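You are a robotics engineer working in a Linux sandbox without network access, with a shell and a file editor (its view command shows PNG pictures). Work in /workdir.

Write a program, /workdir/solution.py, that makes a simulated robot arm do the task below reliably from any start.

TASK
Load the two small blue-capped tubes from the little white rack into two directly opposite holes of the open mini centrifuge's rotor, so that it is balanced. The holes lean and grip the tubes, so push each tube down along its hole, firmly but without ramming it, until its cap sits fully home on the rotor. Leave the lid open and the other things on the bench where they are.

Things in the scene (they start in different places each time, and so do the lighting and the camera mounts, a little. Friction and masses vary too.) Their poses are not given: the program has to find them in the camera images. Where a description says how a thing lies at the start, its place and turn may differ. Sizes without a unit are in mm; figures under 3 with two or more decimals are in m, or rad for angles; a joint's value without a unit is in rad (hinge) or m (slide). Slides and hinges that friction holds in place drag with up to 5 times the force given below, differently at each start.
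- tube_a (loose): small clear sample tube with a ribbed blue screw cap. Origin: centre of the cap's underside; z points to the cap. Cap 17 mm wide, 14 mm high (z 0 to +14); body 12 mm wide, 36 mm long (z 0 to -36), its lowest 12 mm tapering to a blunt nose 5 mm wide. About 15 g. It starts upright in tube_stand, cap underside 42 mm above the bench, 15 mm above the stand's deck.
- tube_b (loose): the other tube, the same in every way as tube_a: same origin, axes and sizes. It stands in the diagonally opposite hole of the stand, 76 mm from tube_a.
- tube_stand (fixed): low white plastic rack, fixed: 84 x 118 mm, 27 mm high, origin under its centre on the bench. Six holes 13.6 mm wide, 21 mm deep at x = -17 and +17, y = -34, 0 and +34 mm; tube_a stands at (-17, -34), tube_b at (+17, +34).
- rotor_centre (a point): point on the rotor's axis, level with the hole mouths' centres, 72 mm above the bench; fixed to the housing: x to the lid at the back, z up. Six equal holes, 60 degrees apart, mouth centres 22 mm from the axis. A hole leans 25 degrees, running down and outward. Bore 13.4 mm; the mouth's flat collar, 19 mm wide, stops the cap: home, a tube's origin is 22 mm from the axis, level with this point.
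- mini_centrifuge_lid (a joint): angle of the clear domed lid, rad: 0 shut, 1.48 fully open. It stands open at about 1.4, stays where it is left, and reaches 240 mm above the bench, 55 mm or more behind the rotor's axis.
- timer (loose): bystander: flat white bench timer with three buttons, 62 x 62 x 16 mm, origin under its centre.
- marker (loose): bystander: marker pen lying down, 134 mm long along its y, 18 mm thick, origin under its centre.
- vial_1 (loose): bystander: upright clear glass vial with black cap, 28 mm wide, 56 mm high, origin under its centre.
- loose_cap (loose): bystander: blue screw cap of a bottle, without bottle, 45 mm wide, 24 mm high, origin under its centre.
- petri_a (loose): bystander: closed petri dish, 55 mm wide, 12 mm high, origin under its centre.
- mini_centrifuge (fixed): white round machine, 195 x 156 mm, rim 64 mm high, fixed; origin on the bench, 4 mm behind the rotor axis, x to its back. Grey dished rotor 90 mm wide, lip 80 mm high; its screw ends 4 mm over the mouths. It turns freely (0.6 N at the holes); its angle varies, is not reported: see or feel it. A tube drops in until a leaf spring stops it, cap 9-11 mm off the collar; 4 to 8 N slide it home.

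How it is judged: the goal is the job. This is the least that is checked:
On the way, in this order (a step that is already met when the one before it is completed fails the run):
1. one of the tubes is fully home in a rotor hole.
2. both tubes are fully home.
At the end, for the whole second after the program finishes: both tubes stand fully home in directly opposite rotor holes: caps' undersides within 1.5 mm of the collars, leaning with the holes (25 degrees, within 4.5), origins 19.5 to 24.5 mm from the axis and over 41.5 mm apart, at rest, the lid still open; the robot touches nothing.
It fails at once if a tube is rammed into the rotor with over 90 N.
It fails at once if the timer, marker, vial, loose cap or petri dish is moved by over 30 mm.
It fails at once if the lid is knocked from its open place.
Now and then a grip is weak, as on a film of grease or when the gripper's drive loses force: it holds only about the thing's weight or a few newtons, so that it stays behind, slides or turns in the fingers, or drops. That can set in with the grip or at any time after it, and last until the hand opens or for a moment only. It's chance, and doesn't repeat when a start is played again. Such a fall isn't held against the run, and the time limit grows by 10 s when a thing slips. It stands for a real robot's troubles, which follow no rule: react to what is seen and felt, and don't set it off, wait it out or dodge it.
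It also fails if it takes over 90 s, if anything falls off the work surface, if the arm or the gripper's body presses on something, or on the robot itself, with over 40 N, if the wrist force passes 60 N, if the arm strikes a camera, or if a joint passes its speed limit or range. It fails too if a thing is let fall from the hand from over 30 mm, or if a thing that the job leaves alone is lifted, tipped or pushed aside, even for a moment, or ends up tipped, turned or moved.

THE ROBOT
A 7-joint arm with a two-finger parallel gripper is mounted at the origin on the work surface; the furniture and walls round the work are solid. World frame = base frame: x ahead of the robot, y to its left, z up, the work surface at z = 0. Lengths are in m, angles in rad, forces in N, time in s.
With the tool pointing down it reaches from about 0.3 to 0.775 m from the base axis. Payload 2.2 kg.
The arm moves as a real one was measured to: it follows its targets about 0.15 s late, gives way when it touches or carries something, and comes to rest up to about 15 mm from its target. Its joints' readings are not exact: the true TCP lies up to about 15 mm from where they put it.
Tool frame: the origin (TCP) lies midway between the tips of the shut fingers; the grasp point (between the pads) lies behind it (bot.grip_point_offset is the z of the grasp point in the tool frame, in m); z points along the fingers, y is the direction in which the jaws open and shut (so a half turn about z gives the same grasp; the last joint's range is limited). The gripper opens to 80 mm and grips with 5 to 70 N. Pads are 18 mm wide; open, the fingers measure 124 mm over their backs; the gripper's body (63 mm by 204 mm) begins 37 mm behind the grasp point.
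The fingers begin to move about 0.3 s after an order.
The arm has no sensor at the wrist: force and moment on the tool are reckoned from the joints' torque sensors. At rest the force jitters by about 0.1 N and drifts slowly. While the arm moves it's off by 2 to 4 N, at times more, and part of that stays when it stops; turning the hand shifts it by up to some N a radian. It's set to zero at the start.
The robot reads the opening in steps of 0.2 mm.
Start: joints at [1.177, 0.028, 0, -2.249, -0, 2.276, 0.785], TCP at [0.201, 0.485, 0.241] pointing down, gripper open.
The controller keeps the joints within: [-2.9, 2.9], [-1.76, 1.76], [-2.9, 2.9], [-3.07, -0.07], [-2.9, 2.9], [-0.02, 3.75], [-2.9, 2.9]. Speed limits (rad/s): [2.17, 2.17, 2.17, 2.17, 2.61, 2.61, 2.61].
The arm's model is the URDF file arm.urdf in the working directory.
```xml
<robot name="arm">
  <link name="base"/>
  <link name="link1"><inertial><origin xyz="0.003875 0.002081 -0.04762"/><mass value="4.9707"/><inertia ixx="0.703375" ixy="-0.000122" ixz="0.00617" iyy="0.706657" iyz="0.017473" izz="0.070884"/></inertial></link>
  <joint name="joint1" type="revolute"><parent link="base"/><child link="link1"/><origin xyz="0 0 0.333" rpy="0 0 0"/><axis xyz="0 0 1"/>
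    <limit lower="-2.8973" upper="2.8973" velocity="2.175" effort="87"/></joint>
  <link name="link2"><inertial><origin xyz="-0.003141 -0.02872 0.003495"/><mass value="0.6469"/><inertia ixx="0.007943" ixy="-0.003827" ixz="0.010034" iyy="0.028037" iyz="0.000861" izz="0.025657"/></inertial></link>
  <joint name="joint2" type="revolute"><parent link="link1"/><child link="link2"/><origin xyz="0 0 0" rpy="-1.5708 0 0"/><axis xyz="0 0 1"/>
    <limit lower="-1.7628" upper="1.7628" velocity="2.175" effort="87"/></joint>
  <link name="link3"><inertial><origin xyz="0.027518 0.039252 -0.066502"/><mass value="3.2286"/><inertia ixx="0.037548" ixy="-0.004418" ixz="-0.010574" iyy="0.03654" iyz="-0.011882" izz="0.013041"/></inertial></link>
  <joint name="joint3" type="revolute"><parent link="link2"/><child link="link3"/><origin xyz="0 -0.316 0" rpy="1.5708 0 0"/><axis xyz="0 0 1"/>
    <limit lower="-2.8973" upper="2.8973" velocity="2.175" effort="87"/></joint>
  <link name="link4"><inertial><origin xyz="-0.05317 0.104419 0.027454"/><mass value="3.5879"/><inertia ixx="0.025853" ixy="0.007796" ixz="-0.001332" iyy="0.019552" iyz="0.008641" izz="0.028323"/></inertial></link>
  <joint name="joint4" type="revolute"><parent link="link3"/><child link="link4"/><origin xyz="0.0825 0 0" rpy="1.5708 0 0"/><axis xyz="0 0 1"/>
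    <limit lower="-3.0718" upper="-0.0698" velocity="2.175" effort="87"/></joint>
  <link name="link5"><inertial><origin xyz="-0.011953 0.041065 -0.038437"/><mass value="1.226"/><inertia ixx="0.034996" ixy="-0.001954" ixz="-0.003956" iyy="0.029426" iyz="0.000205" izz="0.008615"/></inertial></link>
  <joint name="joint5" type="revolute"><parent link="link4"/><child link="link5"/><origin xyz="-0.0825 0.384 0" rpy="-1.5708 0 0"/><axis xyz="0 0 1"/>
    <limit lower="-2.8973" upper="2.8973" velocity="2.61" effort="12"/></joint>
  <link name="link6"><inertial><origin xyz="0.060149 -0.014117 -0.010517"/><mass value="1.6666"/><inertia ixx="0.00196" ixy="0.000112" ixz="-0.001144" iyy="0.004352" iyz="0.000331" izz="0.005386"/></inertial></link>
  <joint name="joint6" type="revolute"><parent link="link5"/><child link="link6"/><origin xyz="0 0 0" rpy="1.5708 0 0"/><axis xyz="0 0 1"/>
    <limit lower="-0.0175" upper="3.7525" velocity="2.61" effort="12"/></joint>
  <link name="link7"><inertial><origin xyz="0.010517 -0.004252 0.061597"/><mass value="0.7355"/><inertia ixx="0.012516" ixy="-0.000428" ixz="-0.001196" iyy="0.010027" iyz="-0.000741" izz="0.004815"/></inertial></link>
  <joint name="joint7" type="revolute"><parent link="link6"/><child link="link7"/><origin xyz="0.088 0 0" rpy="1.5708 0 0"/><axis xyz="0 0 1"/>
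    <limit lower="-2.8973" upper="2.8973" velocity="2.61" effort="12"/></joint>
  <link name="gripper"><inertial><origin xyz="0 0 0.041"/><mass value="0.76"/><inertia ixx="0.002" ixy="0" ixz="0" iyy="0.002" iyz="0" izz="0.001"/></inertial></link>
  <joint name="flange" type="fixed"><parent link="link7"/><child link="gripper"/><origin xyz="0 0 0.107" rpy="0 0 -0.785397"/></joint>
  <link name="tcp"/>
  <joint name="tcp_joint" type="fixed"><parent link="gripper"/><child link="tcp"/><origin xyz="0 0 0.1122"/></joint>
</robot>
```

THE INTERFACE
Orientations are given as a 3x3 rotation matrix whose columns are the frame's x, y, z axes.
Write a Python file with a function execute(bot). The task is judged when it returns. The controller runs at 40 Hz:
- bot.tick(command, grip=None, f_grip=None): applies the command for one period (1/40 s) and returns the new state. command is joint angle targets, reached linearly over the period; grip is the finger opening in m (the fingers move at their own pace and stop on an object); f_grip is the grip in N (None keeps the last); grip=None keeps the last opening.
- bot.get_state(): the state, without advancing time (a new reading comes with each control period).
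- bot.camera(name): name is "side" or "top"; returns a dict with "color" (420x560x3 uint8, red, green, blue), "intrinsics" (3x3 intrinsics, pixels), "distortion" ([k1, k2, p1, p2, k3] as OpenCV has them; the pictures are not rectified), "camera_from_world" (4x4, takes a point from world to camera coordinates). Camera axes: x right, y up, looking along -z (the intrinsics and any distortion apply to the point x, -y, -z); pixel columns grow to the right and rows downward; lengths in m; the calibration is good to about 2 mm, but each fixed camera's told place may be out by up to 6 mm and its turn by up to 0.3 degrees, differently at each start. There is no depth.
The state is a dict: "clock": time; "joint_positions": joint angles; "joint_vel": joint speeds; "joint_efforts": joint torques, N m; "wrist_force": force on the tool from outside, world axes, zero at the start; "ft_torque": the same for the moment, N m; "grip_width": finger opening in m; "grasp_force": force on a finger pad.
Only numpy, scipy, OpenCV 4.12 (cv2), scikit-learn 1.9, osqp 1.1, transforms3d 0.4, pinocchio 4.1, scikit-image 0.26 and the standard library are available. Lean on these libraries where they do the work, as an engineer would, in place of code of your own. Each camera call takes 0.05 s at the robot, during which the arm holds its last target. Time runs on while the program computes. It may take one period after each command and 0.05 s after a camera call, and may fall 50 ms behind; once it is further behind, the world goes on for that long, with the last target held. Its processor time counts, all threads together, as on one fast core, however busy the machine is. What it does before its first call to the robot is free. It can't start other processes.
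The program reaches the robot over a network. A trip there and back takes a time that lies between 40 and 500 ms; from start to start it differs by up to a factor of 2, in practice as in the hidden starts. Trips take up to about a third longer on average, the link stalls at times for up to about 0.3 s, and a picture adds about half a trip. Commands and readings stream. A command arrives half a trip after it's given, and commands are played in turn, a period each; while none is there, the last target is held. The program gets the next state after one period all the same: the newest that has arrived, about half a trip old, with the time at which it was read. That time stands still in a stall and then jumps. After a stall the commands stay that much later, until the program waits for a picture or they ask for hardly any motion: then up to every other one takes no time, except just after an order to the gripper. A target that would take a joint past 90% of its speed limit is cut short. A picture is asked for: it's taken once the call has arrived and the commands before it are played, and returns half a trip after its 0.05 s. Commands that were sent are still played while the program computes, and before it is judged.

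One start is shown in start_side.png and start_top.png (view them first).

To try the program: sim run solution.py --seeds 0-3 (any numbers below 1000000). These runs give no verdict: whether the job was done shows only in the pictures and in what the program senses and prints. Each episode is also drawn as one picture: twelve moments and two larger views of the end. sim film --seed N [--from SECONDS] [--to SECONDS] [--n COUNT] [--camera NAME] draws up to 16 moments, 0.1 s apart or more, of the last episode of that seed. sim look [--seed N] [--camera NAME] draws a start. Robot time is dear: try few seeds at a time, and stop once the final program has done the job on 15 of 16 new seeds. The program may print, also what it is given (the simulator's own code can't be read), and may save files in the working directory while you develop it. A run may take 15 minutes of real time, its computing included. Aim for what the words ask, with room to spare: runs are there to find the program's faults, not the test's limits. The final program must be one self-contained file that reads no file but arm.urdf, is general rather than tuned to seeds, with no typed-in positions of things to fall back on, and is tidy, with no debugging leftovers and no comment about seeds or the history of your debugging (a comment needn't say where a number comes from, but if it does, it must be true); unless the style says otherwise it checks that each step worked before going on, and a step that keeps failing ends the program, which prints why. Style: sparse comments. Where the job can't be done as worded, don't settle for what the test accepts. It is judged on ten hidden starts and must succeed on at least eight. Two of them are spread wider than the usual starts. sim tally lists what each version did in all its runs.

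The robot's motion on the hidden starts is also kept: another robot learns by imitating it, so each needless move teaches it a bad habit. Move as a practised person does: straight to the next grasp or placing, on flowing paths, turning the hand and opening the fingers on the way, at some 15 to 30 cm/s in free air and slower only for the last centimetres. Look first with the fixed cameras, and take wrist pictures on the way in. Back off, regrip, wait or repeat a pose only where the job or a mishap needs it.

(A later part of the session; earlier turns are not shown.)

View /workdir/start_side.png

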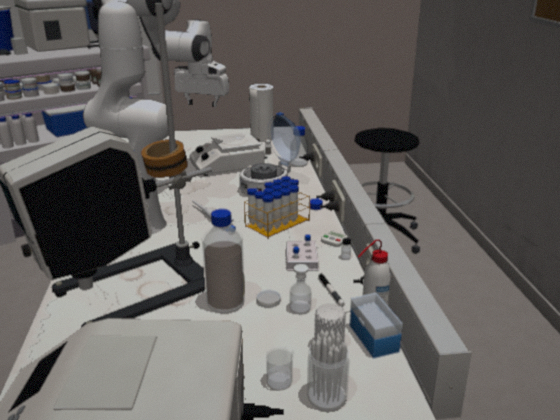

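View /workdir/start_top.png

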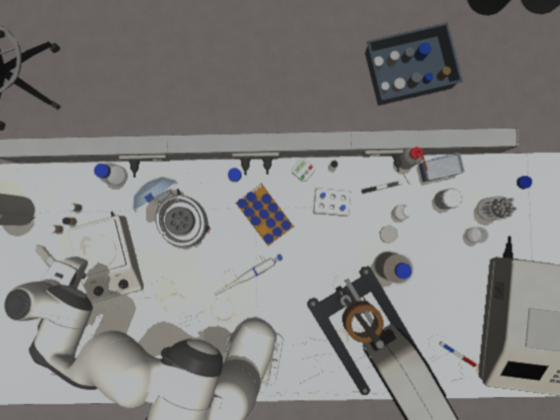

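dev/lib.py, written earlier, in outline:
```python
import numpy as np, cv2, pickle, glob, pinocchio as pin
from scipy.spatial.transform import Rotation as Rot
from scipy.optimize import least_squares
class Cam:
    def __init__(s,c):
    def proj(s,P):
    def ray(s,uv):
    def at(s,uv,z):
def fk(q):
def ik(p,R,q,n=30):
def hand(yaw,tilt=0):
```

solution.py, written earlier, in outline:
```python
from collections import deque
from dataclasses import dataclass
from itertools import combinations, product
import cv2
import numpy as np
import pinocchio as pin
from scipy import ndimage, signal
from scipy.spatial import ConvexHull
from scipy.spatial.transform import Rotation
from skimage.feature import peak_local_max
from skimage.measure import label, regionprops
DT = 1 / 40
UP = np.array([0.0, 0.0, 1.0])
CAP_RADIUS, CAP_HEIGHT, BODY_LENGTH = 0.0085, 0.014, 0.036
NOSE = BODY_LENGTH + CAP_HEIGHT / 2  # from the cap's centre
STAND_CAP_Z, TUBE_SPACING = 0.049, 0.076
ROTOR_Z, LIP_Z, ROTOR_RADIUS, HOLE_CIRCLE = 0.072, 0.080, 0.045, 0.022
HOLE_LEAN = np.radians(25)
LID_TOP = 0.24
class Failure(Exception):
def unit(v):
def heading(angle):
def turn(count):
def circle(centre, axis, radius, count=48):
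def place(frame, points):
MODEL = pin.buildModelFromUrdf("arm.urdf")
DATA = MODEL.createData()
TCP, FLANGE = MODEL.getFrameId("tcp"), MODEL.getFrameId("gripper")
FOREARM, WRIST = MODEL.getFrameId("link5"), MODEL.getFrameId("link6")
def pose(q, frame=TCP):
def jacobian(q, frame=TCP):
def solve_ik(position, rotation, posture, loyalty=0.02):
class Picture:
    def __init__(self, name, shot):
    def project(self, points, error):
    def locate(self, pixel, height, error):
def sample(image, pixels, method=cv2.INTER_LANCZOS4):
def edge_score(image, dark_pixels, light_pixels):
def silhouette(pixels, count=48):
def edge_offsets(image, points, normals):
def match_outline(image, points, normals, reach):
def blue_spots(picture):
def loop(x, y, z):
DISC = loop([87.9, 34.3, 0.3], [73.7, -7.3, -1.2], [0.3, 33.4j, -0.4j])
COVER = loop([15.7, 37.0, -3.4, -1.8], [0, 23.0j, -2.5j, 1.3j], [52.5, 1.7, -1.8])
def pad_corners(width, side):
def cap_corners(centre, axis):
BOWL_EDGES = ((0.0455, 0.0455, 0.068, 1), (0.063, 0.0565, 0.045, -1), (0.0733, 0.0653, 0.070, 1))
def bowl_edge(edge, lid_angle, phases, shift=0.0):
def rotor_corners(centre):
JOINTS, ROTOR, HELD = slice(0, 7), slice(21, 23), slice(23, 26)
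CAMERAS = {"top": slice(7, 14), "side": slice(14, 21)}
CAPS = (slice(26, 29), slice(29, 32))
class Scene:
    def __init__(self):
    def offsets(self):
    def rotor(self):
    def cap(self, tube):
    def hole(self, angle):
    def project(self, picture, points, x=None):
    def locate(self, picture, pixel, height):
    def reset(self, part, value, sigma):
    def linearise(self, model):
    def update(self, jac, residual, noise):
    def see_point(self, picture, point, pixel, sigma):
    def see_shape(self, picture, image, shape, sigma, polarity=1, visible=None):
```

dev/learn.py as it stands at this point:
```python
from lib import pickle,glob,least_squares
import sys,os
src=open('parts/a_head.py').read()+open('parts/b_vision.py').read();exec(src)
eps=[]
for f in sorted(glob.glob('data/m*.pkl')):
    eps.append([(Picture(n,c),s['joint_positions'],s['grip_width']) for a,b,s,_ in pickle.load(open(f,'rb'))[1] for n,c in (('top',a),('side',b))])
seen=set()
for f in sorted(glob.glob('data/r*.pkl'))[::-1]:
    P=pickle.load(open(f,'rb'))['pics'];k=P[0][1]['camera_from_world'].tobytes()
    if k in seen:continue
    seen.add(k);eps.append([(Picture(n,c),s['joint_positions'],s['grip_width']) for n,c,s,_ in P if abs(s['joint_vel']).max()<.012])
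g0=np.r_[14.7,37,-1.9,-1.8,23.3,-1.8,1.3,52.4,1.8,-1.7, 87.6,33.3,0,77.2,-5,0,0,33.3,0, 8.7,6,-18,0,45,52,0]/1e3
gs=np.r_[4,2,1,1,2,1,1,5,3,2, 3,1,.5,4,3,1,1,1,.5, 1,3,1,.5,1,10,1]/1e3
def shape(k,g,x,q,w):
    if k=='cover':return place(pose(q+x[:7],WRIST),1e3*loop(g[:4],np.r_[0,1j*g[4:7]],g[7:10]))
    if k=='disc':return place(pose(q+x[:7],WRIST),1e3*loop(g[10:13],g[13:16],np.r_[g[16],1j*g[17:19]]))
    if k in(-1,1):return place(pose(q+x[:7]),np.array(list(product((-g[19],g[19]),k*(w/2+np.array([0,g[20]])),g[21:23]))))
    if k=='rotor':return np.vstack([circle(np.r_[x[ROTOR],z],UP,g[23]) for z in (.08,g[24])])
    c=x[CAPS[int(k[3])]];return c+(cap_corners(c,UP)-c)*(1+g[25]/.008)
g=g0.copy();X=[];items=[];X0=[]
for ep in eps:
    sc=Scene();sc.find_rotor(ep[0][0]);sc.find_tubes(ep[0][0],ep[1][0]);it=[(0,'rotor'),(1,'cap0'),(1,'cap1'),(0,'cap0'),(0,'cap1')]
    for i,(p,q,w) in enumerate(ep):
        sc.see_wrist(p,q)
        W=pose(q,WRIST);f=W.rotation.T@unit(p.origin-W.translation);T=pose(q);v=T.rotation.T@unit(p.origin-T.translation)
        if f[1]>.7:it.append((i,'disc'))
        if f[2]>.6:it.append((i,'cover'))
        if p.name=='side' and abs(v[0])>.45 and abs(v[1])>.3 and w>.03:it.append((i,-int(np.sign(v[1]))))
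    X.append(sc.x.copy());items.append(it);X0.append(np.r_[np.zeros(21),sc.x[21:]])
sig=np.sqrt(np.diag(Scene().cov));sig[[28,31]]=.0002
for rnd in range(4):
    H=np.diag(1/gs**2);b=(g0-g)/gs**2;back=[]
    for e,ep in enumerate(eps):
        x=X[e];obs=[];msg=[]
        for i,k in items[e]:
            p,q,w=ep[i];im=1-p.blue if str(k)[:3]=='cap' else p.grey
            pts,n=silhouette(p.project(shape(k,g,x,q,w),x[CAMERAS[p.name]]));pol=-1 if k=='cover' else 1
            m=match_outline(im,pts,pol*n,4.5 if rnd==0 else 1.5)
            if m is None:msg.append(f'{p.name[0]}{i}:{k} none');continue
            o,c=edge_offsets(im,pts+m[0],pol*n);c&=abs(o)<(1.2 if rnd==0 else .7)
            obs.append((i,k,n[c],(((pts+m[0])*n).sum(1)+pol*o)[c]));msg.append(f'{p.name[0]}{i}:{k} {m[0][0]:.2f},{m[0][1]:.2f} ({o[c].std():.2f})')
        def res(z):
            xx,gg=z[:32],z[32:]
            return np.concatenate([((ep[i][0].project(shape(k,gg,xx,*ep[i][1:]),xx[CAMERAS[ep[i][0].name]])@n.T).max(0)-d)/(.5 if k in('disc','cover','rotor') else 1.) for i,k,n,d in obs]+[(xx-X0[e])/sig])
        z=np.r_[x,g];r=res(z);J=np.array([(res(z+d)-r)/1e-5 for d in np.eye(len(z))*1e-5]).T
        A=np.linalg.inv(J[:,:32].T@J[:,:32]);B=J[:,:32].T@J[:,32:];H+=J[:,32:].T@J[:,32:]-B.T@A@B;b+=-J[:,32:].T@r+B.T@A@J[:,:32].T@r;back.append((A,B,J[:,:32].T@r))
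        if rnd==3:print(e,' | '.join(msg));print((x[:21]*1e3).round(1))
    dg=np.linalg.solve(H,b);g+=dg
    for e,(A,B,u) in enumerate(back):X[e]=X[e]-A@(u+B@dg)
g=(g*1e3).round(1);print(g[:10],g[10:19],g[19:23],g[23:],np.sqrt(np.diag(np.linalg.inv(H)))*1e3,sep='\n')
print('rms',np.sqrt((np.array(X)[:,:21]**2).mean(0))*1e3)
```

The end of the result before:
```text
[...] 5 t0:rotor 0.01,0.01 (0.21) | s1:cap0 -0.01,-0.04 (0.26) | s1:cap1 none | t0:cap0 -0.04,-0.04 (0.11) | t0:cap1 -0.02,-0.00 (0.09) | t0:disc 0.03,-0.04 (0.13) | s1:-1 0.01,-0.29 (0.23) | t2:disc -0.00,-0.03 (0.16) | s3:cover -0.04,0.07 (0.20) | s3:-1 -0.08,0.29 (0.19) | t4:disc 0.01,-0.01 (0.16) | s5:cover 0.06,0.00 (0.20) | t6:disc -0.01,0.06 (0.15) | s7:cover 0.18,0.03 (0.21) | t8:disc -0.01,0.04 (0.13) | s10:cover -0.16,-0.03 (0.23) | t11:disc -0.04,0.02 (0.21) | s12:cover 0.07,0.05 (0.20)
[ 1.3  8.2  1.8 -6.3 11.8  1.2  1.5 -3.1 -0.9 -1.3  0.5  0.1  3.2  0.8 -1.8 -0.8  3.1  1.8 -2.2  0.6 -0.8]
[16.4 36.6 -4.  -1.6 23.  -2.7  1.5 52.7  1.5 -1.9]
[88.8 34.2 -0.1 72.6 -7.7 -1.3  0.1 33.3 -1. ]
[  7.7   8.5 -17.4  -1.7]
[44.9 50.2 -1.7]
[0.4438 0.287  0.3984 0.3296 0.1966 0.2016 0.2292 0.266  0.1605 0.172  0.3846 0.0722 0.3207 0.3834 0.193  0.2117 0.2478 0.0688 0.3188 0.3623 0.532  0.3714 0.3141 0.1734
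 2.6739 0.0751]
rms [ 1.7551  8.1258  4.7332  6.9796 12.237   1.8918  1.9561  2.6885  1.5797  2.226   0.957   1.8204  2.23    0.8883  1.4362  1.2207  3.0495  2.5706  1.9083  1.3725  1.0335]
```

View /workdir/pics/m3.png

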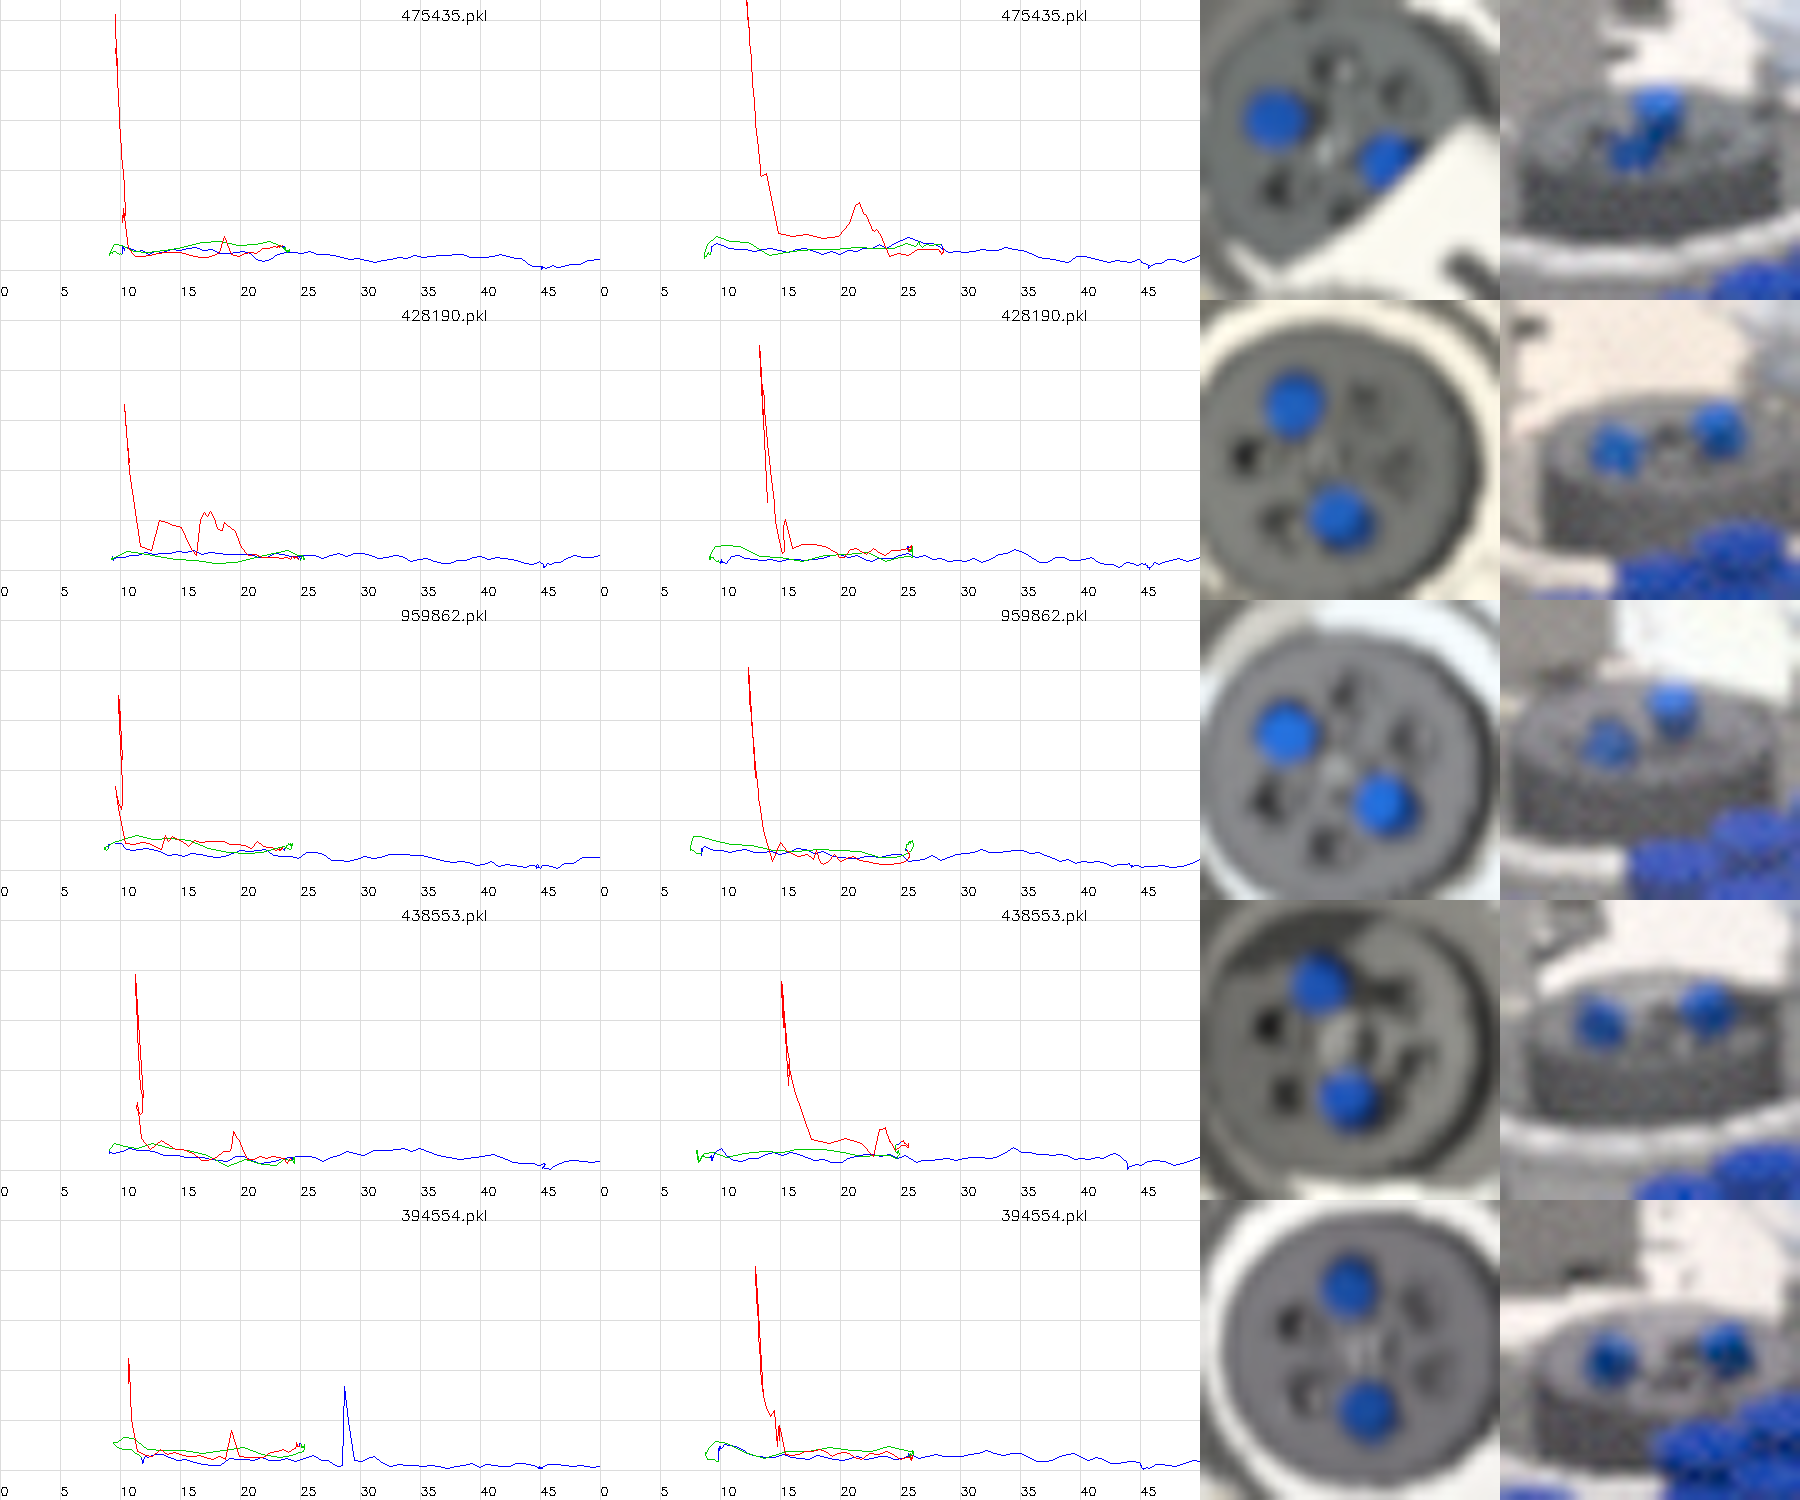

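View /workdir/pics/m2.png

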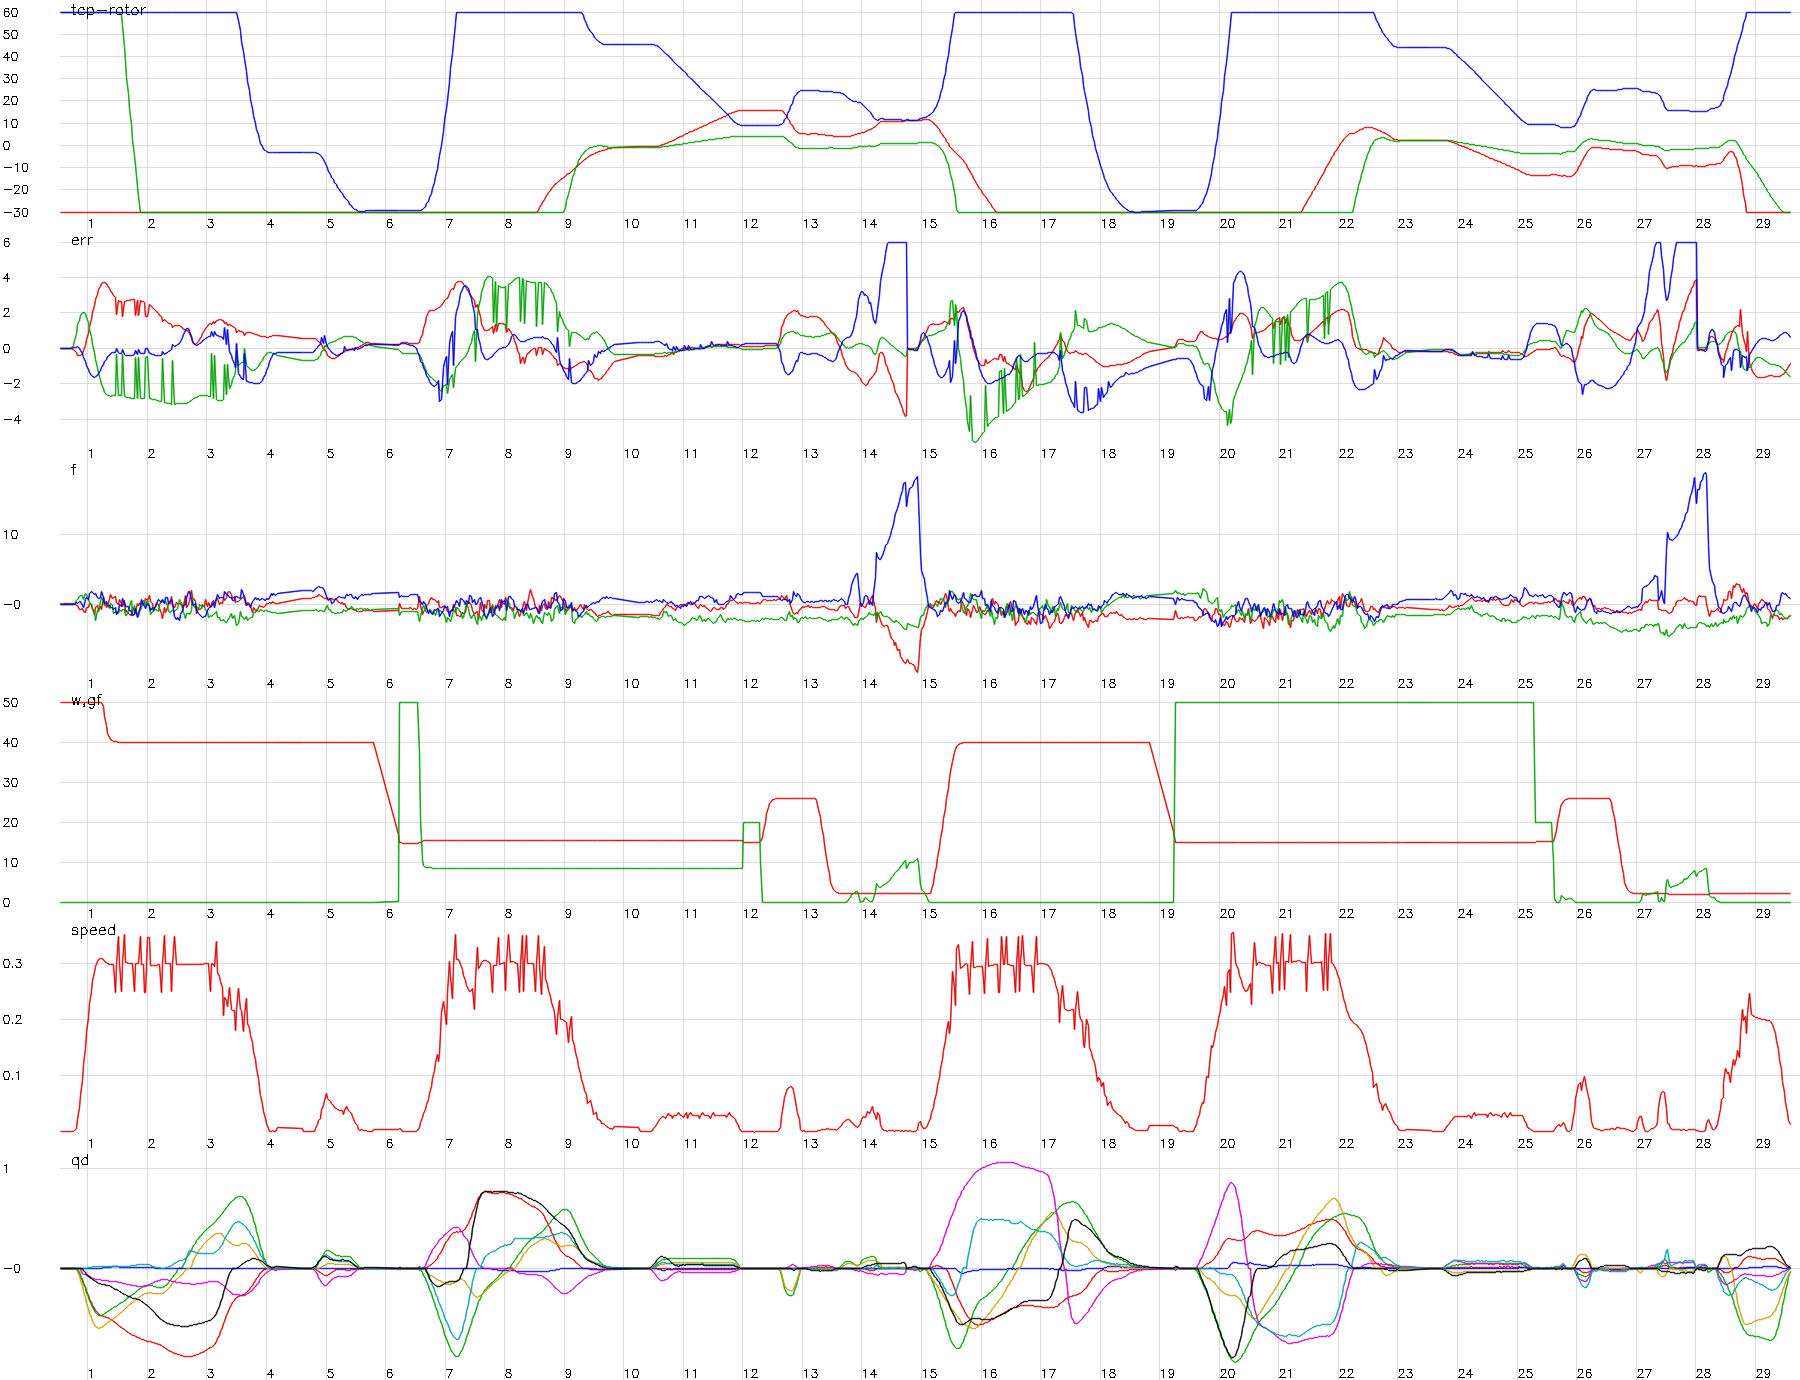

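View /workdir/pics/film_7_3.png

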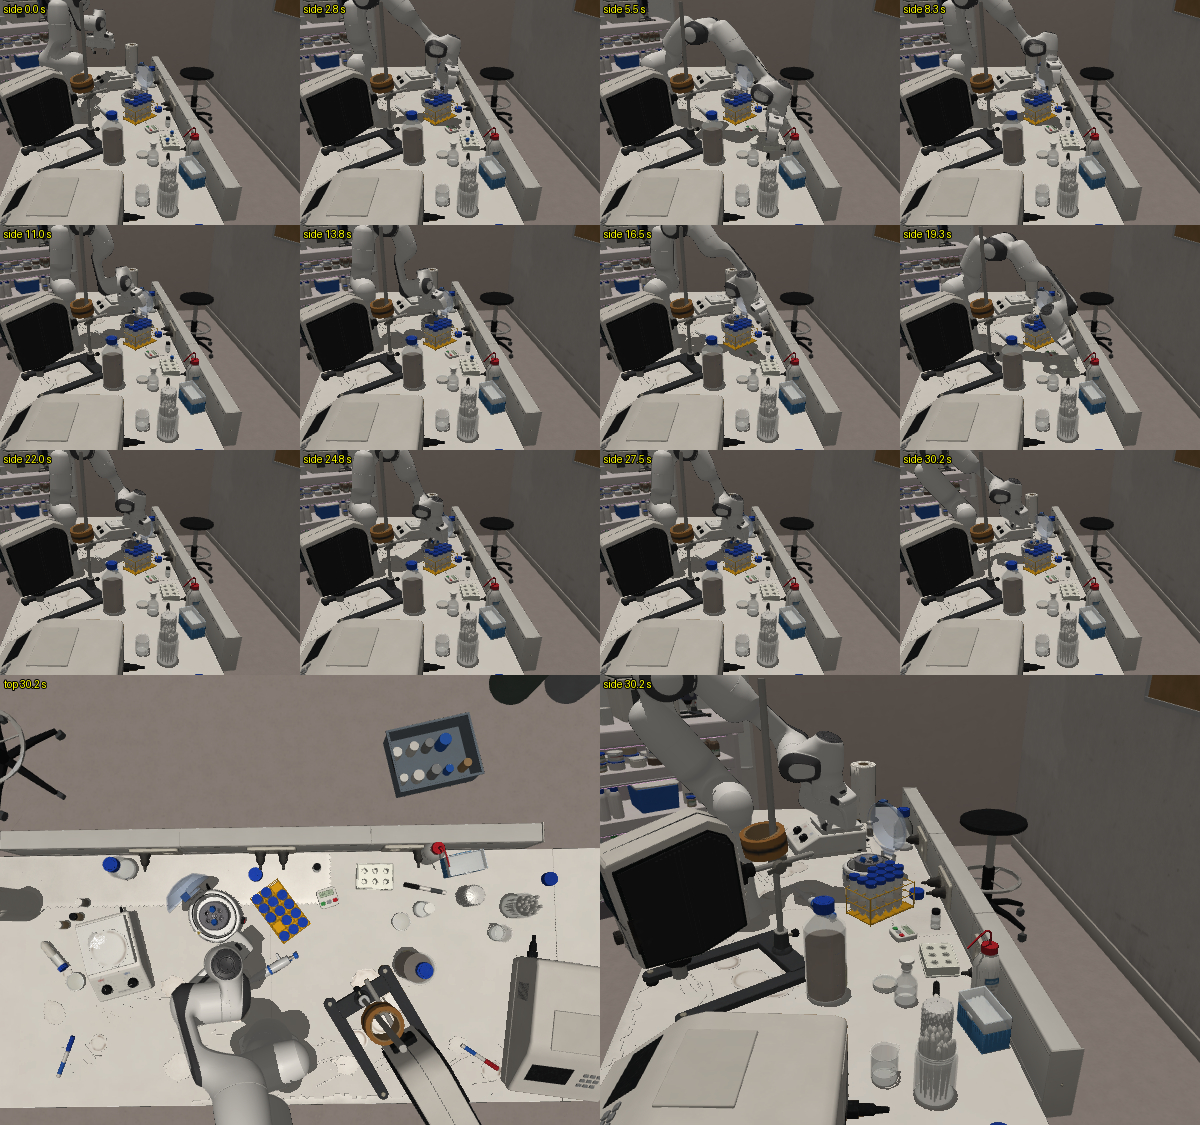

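```bash
cd /workdir; python3 - <<'E'
s=open('dev/learn.py').read()
s=s.replace("45,52,0]/1e3","45,52,0,[0]*14]/1e3").replace("1,10,1]/1e3","1,10,1,[float(sys.argv[1])]*7,np.array([1,1,1,1,4,4,4])*float(sys.argv[2])]/1e3")
s=s.replace("def shape(k,g,x,q,w):\n","def shape(k,g,x,q,w):\n    q=q+g[26:33]-g[33:40]*pin.computeGeneralizedGravity(MODEL,DATA,q)\n").replace("sig[[28,31]]=.0002","sig[[28,31]]=.0002;sig[:7]=float(sys.argv[3])")
s=s.replace("back=[]","back=[];cost=((g-g0)**2/gs**2).sum();ld=0").replace("        if rnd==3:print(e,' | '.join(msg));print","        cost+=r@r;ld+=-np.linalg.slogdet(A)[1]+2*np.log(sig).sum();sh+=[m_ for m_ in ms]\n        if rnd==3:print").replace("obs=[];msg=[]","obs=[];msg=[];ms=[]").replace("ld=0","ld=0;sh=[]").replace("            o,c=edge","            if k in('disc','cover'):ms.append(m[0])\n            o,c=edge")
s+="print('cost',cost,'logdet',ld+np.linalg.slogdet(H)[1]+2*np.log(gs).sum(),'shift rms',np.std(sh),len(sh))\n"
open('dev/learn.py','w').write(s)
E
export OMP_NUM_THREADS=1; i=0; for a in ".001 .0001 .008" "10 .0001 .002" ".001 1 .004" "10 1 .002"; do i=$((i+1)); python3 dev/learn.py $a > /tmp/l$i & done; wait; cat /tmp/l[1-4]
cat > dev/lat.py <<'E'
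from lib import *
import sys
sys.path.insert(0,'.');import solution as S
for f in sorted(glob.glob('data/r*.pkl'))[-int(sys.argv[1]):]:
    d=pickle.load(open(f,'rb'));log=d['log'];o=[]
    for i,l in enumerate(log):
        if l[1]==S.RELEASE_WIDTH:
            k=log[i+7];x=k[4];e=fk(k[2]['joint_positions'])[0]-fk(k[3])[0];o+=[(e*1e3).round(1),(k[2]['wrist_force']-log[i-35][2]['wrist_force']).round(1)]
    c=[p[1] for p in d['pics'] if p[0]=='top'][-1];top=S.Picture('top',c);sc=S.Scene();sc.x[:26]=d['x'][:26]
    sp=[p for _,p in sc.cap_spots(top,.081) if np.linalg.norm(p-sc.rotor)<.035]
    if len(sp)!=2:print(*o);continue
    a0=np.arctan2(*(sp[0]-sp[1])[1::-1]);u,v=np.round(sc.project(top,sc.rotor)).astype(int)-12;I=top.blue[v:v+25,u:u+25]
    g=np.stack(np.meshgrid(u+(np.arange(100)-1.5)/4,v+(np.arange(100)-1.5)/4),-1)
    def mask(P):
        eq=S.ConvexHull(sc.project(top,P)).equations;return np.clip(.5-4*(g@eq[:,:2].T+eq[:,2]).max(-1),0,1)
    def res(z):
        B=[]
        for a in (z[2],z[2]+np.pi):
            m,ax=sc.hole(a);m=m+np.r_[z[:2],0]/1e3+z[3]*S.heading(a)/1e3;t=mask(S.circle(m+.014*ax,ax,z[5]/1e3,16));al=mask(np.vstack([S.circle(m+h*ax,ax,z[5]/1e3,16) for h in(0,.014)]));B+=[t+z[6]*(al-t)]
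        A=np.array([cv2.resize(S.ndimage.gaussian_filter(b,4*z[4]),(25,25),interpolation=cv2.INTER_AREA).ravel() for b in B]+[np.ones(625)]).T
        return np.r_[A@np.linalg.lstsq(A,I.ravel())[0]-I.ravel(),(z[6]-.55)*.5]
    r=least_squares(res,[0,0,a0,0,.7,8,.55],diff_step=None);print(*o,'caps',r.x.round(2),r.fun.std().round(3))
E
python3 dev/lat.py 5
```

```text
[ 0.8  9.5  1.7 -5.1 14.4 -0.5  3.6 -2.6 -0.4 -0.6  0.9 -0.7  1.8  1.  -0.6 -0.   4.   2.6 -1.4  0.2 -0.4]
[ 0.3  8.   3.  -8.4 10.1  0.4 -0.2 -0.7  1.4 -1.9 -0.2  2.5 -1.6  1.7 -0.7 -1.3  2.3 -2.5  2.7 -1.4 -1.7]
[-0.2  7.9  5.5 -6.3 11.3  0.9  1.  -3.5 -0.5 -3.2  0.9 -0.2  1.6  0.3 -0.2 -1.3  1.6  4.  -0.1 -2.4 -0.7]
[-4.   8.6  7.1 -7.5 11.9  3.1 -2.2  2.  -2.4  3.  -1.9  0.4  3.3  0.1 -0.9  2.3  4.4  3.  -2.3 -0.7  1.5]
[-2.4  7.1  6.7 -7.6 13.1  2.7  1.2  2.8 -2.1  1.2 -0.5 -3.9  0.6 -0.4 -2.6  0.1  2.1 -0.8  1.5  0.9 -0.7]
[ 1.3  8.2  1.8 -6.3 11.8  1.1  1.5 -3.1 -1.  -1.3  0.5  0.1  3.2  0.8 -1.8 -0.8  3.1  1.8 -2.2  0.6 -0.8]
[16.4 36.6 -4.  -1.6 23.  -2.7  1.5 52.7  1.5 -1.9]
[88.8 34.2 -0.  72.6 -7.7 -1.3  0.  33.3 -1. ]
[  7.7   8.5 -17.4  -1.6]
[44.9 50.2 -1.7 -0.   0.   0.  -0.   0.   0.   0.   0.   0.  -0.   0.  -0.  -0.   0. ]
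[0.4446 0.2872 0.3987 0.3298 0.1968 0.2018 0.2293 0.2662 0.1605 0.1719 0.385  0.0719 0.3208 0.3842 0.1927 0.2117 0.248  0.0689 0.3188 0.3651 0.5329 0.3721 0.3149 0.1734
 2.6739 0.0753 0.001  0.001  0.001  0.001  0.001  0.001  0.001  0.0001 0.0001 0.0001 0.0001 0.0004 0.0004 0.0004]
rms [ 1.8552  8.1736  4.7243  6.9878 12.1969  1.8591  2.0348  2.757   1.5143  2.0987  0.9049  1.88    2.2696  0.8738  1.4551  1.2471  3.0841  2.5783  1.9162  1.3769  1.0622]
cost 824.2389224591441 logdet 800.5972355257954 shift rms 0.07313107434183329 66
[-0.5  0.8 -0.6  1.1  0.7 -0.9  0.2 -2.9 -0.  -0.8  0.8 -1.1  1.8  0.8 -0.4  0.   3.3  2.3 -1.1  0.3 -0.2]
[ 0.3  0.2 -0.4 -0.8 -0.7 -0.   0.  -0.7  1.1 -1.7 -0.2  2.6 -2.2  1.6 -0.4 -1.6  1.3 -3.   2.9 -1.7 -1.9]
[ 0.6 -0.1  1.1  0.3  0.1 -0.3  0.1 -3.2 -1.2 -3.5  1.2  0.1  1.1  0.4 -0.4 -1.   0.9  3.8 -0.  -2.3 -0.5]
[-0.7  0.4  0.4 -0.4  0.6  0.5 -0.1  2.7 -2.4  3.1 -1.6  0.3  3.4 -0.1 -0.8  2.4  3.9  2.7 -2.1 -0.2  1.5]
[ 0.  -0.9  0.4 -0.4  0.5  0.7  0.1  3.  -2.8  1.5 -0.4 -3.5  0.1 -0.3 -2.2  0.2  1.7 -1.   1.7  0.8 -0.5]
[ 0.2 -0.1 -0.6 -0.  -0.6  0.1  0.1 -3.3 -1.  -1.4  0.5 -0.   2.8  0.9 -1.8 -0.7  2.6  1.6 -2.1  1.1 -0.7]
[16.5 36.5 -3.9 -1.5 23.1 -2.6  1.6 52.4  1.3 -1.8]
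[88.8 34.2 -0.1 72.7 -7.6 -1.3 -0.6 33.3 -0.9]
[  7.8   8.2 -17.4  -1.5]
[44.9 50.7 -1.7 -1.6  8.2  5.1 -7.  18.6 -0.3 10.2  0.   0.  -0.   0.  -0.  -0.   0. ]
[0.4548 0.2896 0.4047 0.3336 0.1974 0.2035 0.2307 0.2699 0.1693 0.17   0.388  0.0721 0.3237 0.3752 0.1923 0.2114 0.2846 0.0691 0.3207 0.3628 0.5337 0.3759 0.3164 0.1733
 2.6742 0.0733 1.9596 1.0017 2.0099 1.1825 2.7147 1.9315 8.8829 0.0001 0.0001 0.0001 0.0001 0.0004 0.0004 0.0004]
rms [0.4415 0.5727 0.6527 0.7004 0.558  0.5587 0.1222 2.6946 1.7431 2.2781 1.0085 1.8041 2.2061 0.7968 1.3225 1.2562 2.5227 2.5457 1.8814 1.4357 1.0308]
cost 815.2350050962432 logdet 756.2592035128655 shift rms 0.07795610232717275 66
[ 1.3  6.   2.1 -2.2  7.7 -0.4  0.7 -2.8 -0.3 -0.8  0.6 -0.7  2.4  0.4 -1.5 -1.   2.1  1.2 -2.   1.1 -0.7]
[ 1.6  3.5  2.5 -4.3  2.9  0.5 -0.  -1.4  0.8 -1.3 -0.9  3.1 -0.9  1.2 -1.3 -2.5  1.4 -3.5  2.2 -1.6 -2.5]
[ 2.5  4.2  2.4 -3.3  1.  -0.2 -0.  -3.8 -0.3 -3.3  0.6 -0.4  1.7 -0.2 -0.6 -1.7  2.8  4.4 -0.6 -2.5 -1. ]
[ 1.2  5.3  2.1 -3.3  3.6  0.7 -0.6  1.9 -2.2  3.6 -2.4  0.3  3.6 -0.7 -1.4  1.1  5.   2.9 -2.9 -0.2  0.7]
[ 0.7  2.5  4.2 -3.4  6.4  0.3  0.2  3.  -3.1  2.1 -0.7 -3.1  1.  -0.7 -2.9 -1.1  2.2 -1.3  1.2  0.9 -1.4]
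[ 2.4  3.7  1.5 -3.2  5.8 -0.4  0.6 -3.2 -0.4 -1.2  0.3 -0.3  3.5  0.2 -2.6 -2.2  3.4  1.5 -2.7  1.1 -1.7]
[16.3 36.5 -4.1 -1.4 23.  -2.7  1.6 53.1  1.8 -1.9]
[89.4 34.2 -0.1 72.7 -7.8 -1.5  0.9 33.3 -1. ]
[  7.5   8.7 -17.5  -1.7]
[44.9 50.6 -1.7  0.   0.   0.  -0.   0.  -0.   0.   0.   0.1 -0.1  0.2 -6.9 -2.3  0. ]
[0.448  0.2837 0.3943 0.3262 0.1975 0.2016 0.2274 0.2569 0.1539 0.1731 0.4283 0.0722 0.3173 0.4859 0.1952 0.2134 0.2115 0.0671 0.3149 0.3638 0.5381 0.3755 0.3181 0.1748
 2.6938 0.0741 0.001  0.001  0.001  0.001  0.001  0.001  0.001  1.     0.0243 0.263  0.0675 2.176  1.1558 4.    ]
rms [1.7068 4.2331 2.7423 3.4595 5.1275 0.3873 0.402  2.8745 1.7414 2.3476 1.0902 1.7658 2.486  0.6792 1.8945 1.6928 2.9557 2.7292 2.104  1.3485 1.4815]
cost 843.9072829398385 logdet 781.7547175839079 shift rms 0.07176807392300497 66
[-0.4  1.2 -0.5  0.6  1.5 -0.6  0.2 -2.4 -0.1 -0.9  1.1 -1.1  1.9  0.5 -0.5 -1.   2.5  1.7 -1.   0.3 -0.6]
[ 0.2 -0.5 -0.2 -0.7 -1.1  0.2  0.  -0.9  0.5 -1.2 -0.5  3.1 -1.8  1.3 -0.4 -2.4  0.9 -3.6  2.9 -1.9 -2.5]
[ 0.5  0.1  0.9  0.1 -0.5 -0.4  0.1 -3.  -0.9 -3.4  1.4 -0.1  1.   0.1 -0.2 -1.5  1.4  4.   0.2 -2.8 -0.8]
[-0.6  0.9  0.3 -0.1  0.5  0.5 -0.1  2.8 -2.5  3.4 -1.6  0.3  3.3 -0.6 -0.7  1.7  4.1  2.6 -2.1 -0.4  1. ]
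[ 0.  -1.2  0.4 -0.2  0.6  0.5  0.1  3.1 -3.1  1.8 -0.5 -3.3  0.3 -0.3 -2.3 -0.8  2.  -1.1  1.7  0.8 -1.2]
[ 0.3 -0.3 -0.7 -0.1 -0.2 -0.3  0.1 -3.4 -1.4 -1.1  0.3  0.3  2.8  0.7 -1.8 -1.6  2.2  1.1 -2.1  1.3 -1.2]
[16.6 36.6 -4.  -1.5 23.1 -2.7  1.5 52.4  1.3 -1.8]
[89.2 34.2 -0.  72.5 -7.6 -1.5 -0.6 33.3 -0.9]
[  7.7   8.1 -17.2  -1.3]
[44.9 50.9 -1.7 -0.6  4.   4.4 -8.4 19.1 -3.2  7.1  0.   0.1 -0.1 -0.  -4.1 -1.9  0. ]
[0.4683 0.2869 0.4004 0.33   0.2005 0.2049 0.2315 0.2817 0.1717 0.1724 0.4498 0.0722 0.3178 0.5229 0.1942 0.2143 0.3128 0.0672 0.3169 0.3685 0.5472 0.3988 0.3372 0.1729
 2.6696 0.0752 2.0162 1.7857 2.0665 2.4477 2.997  4.964  8.945  1.     0.0316 0.282  0.1003 2.454  2.3446 4.    ]
rms [0.4119 0.7302 0.5905 0.4162 0.708  0.43   0.1016 2.8248 1.9847 2.2413 0.9757 1.8441 2.1858 0.6653 1.3456 1.5879 2.3967 2.6657 1.9179 1.4909 1.3331]
cost 800.4432478852015 logdet 769.8247918505641 shift rms 0.07078349479610525 66
[0.4 1.2 1. ] [1.1 1.6 0.4] [-0.   1.   0.6] [-1.2 -1.  -1.5] caps [-0.27  2.1   1.23  2.09  0.72  8.87  0.04] 0.018
[0.4 0.1 0.4] [-0.8 -0.6  1.1] [1.3 0.3 0.8] [1.2 0.3 0.4] caps [1.44 1.45 0.38 1.27 0.71 8.45 0.45] 0.013
[0.8 0.8 0.4] [0.  1.7 0.3] [0.6 1.3 0.5] [-0.7  0.8 -0.1] caps [0.64 1.27 0.92 1.5  0.71 8.59 0.33] 0.014
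[ 0.1 -0.   0.2] [0.2 0.3 2. ] [-0.1  0.4  1.4] [-0.4 -0.2  0.3] caps [0.15 1.76 0.23 1.49 0.73 8.5  0.3 ] 0.012
[2.6 1.1 2. ] [0.3 0.8 0. ] [-0.7  0.2  0.9] [-3.1  1.   1.3] caps [-0.24  1.96  0.15  1.79  0.7   8.    0.47] 0.011
```

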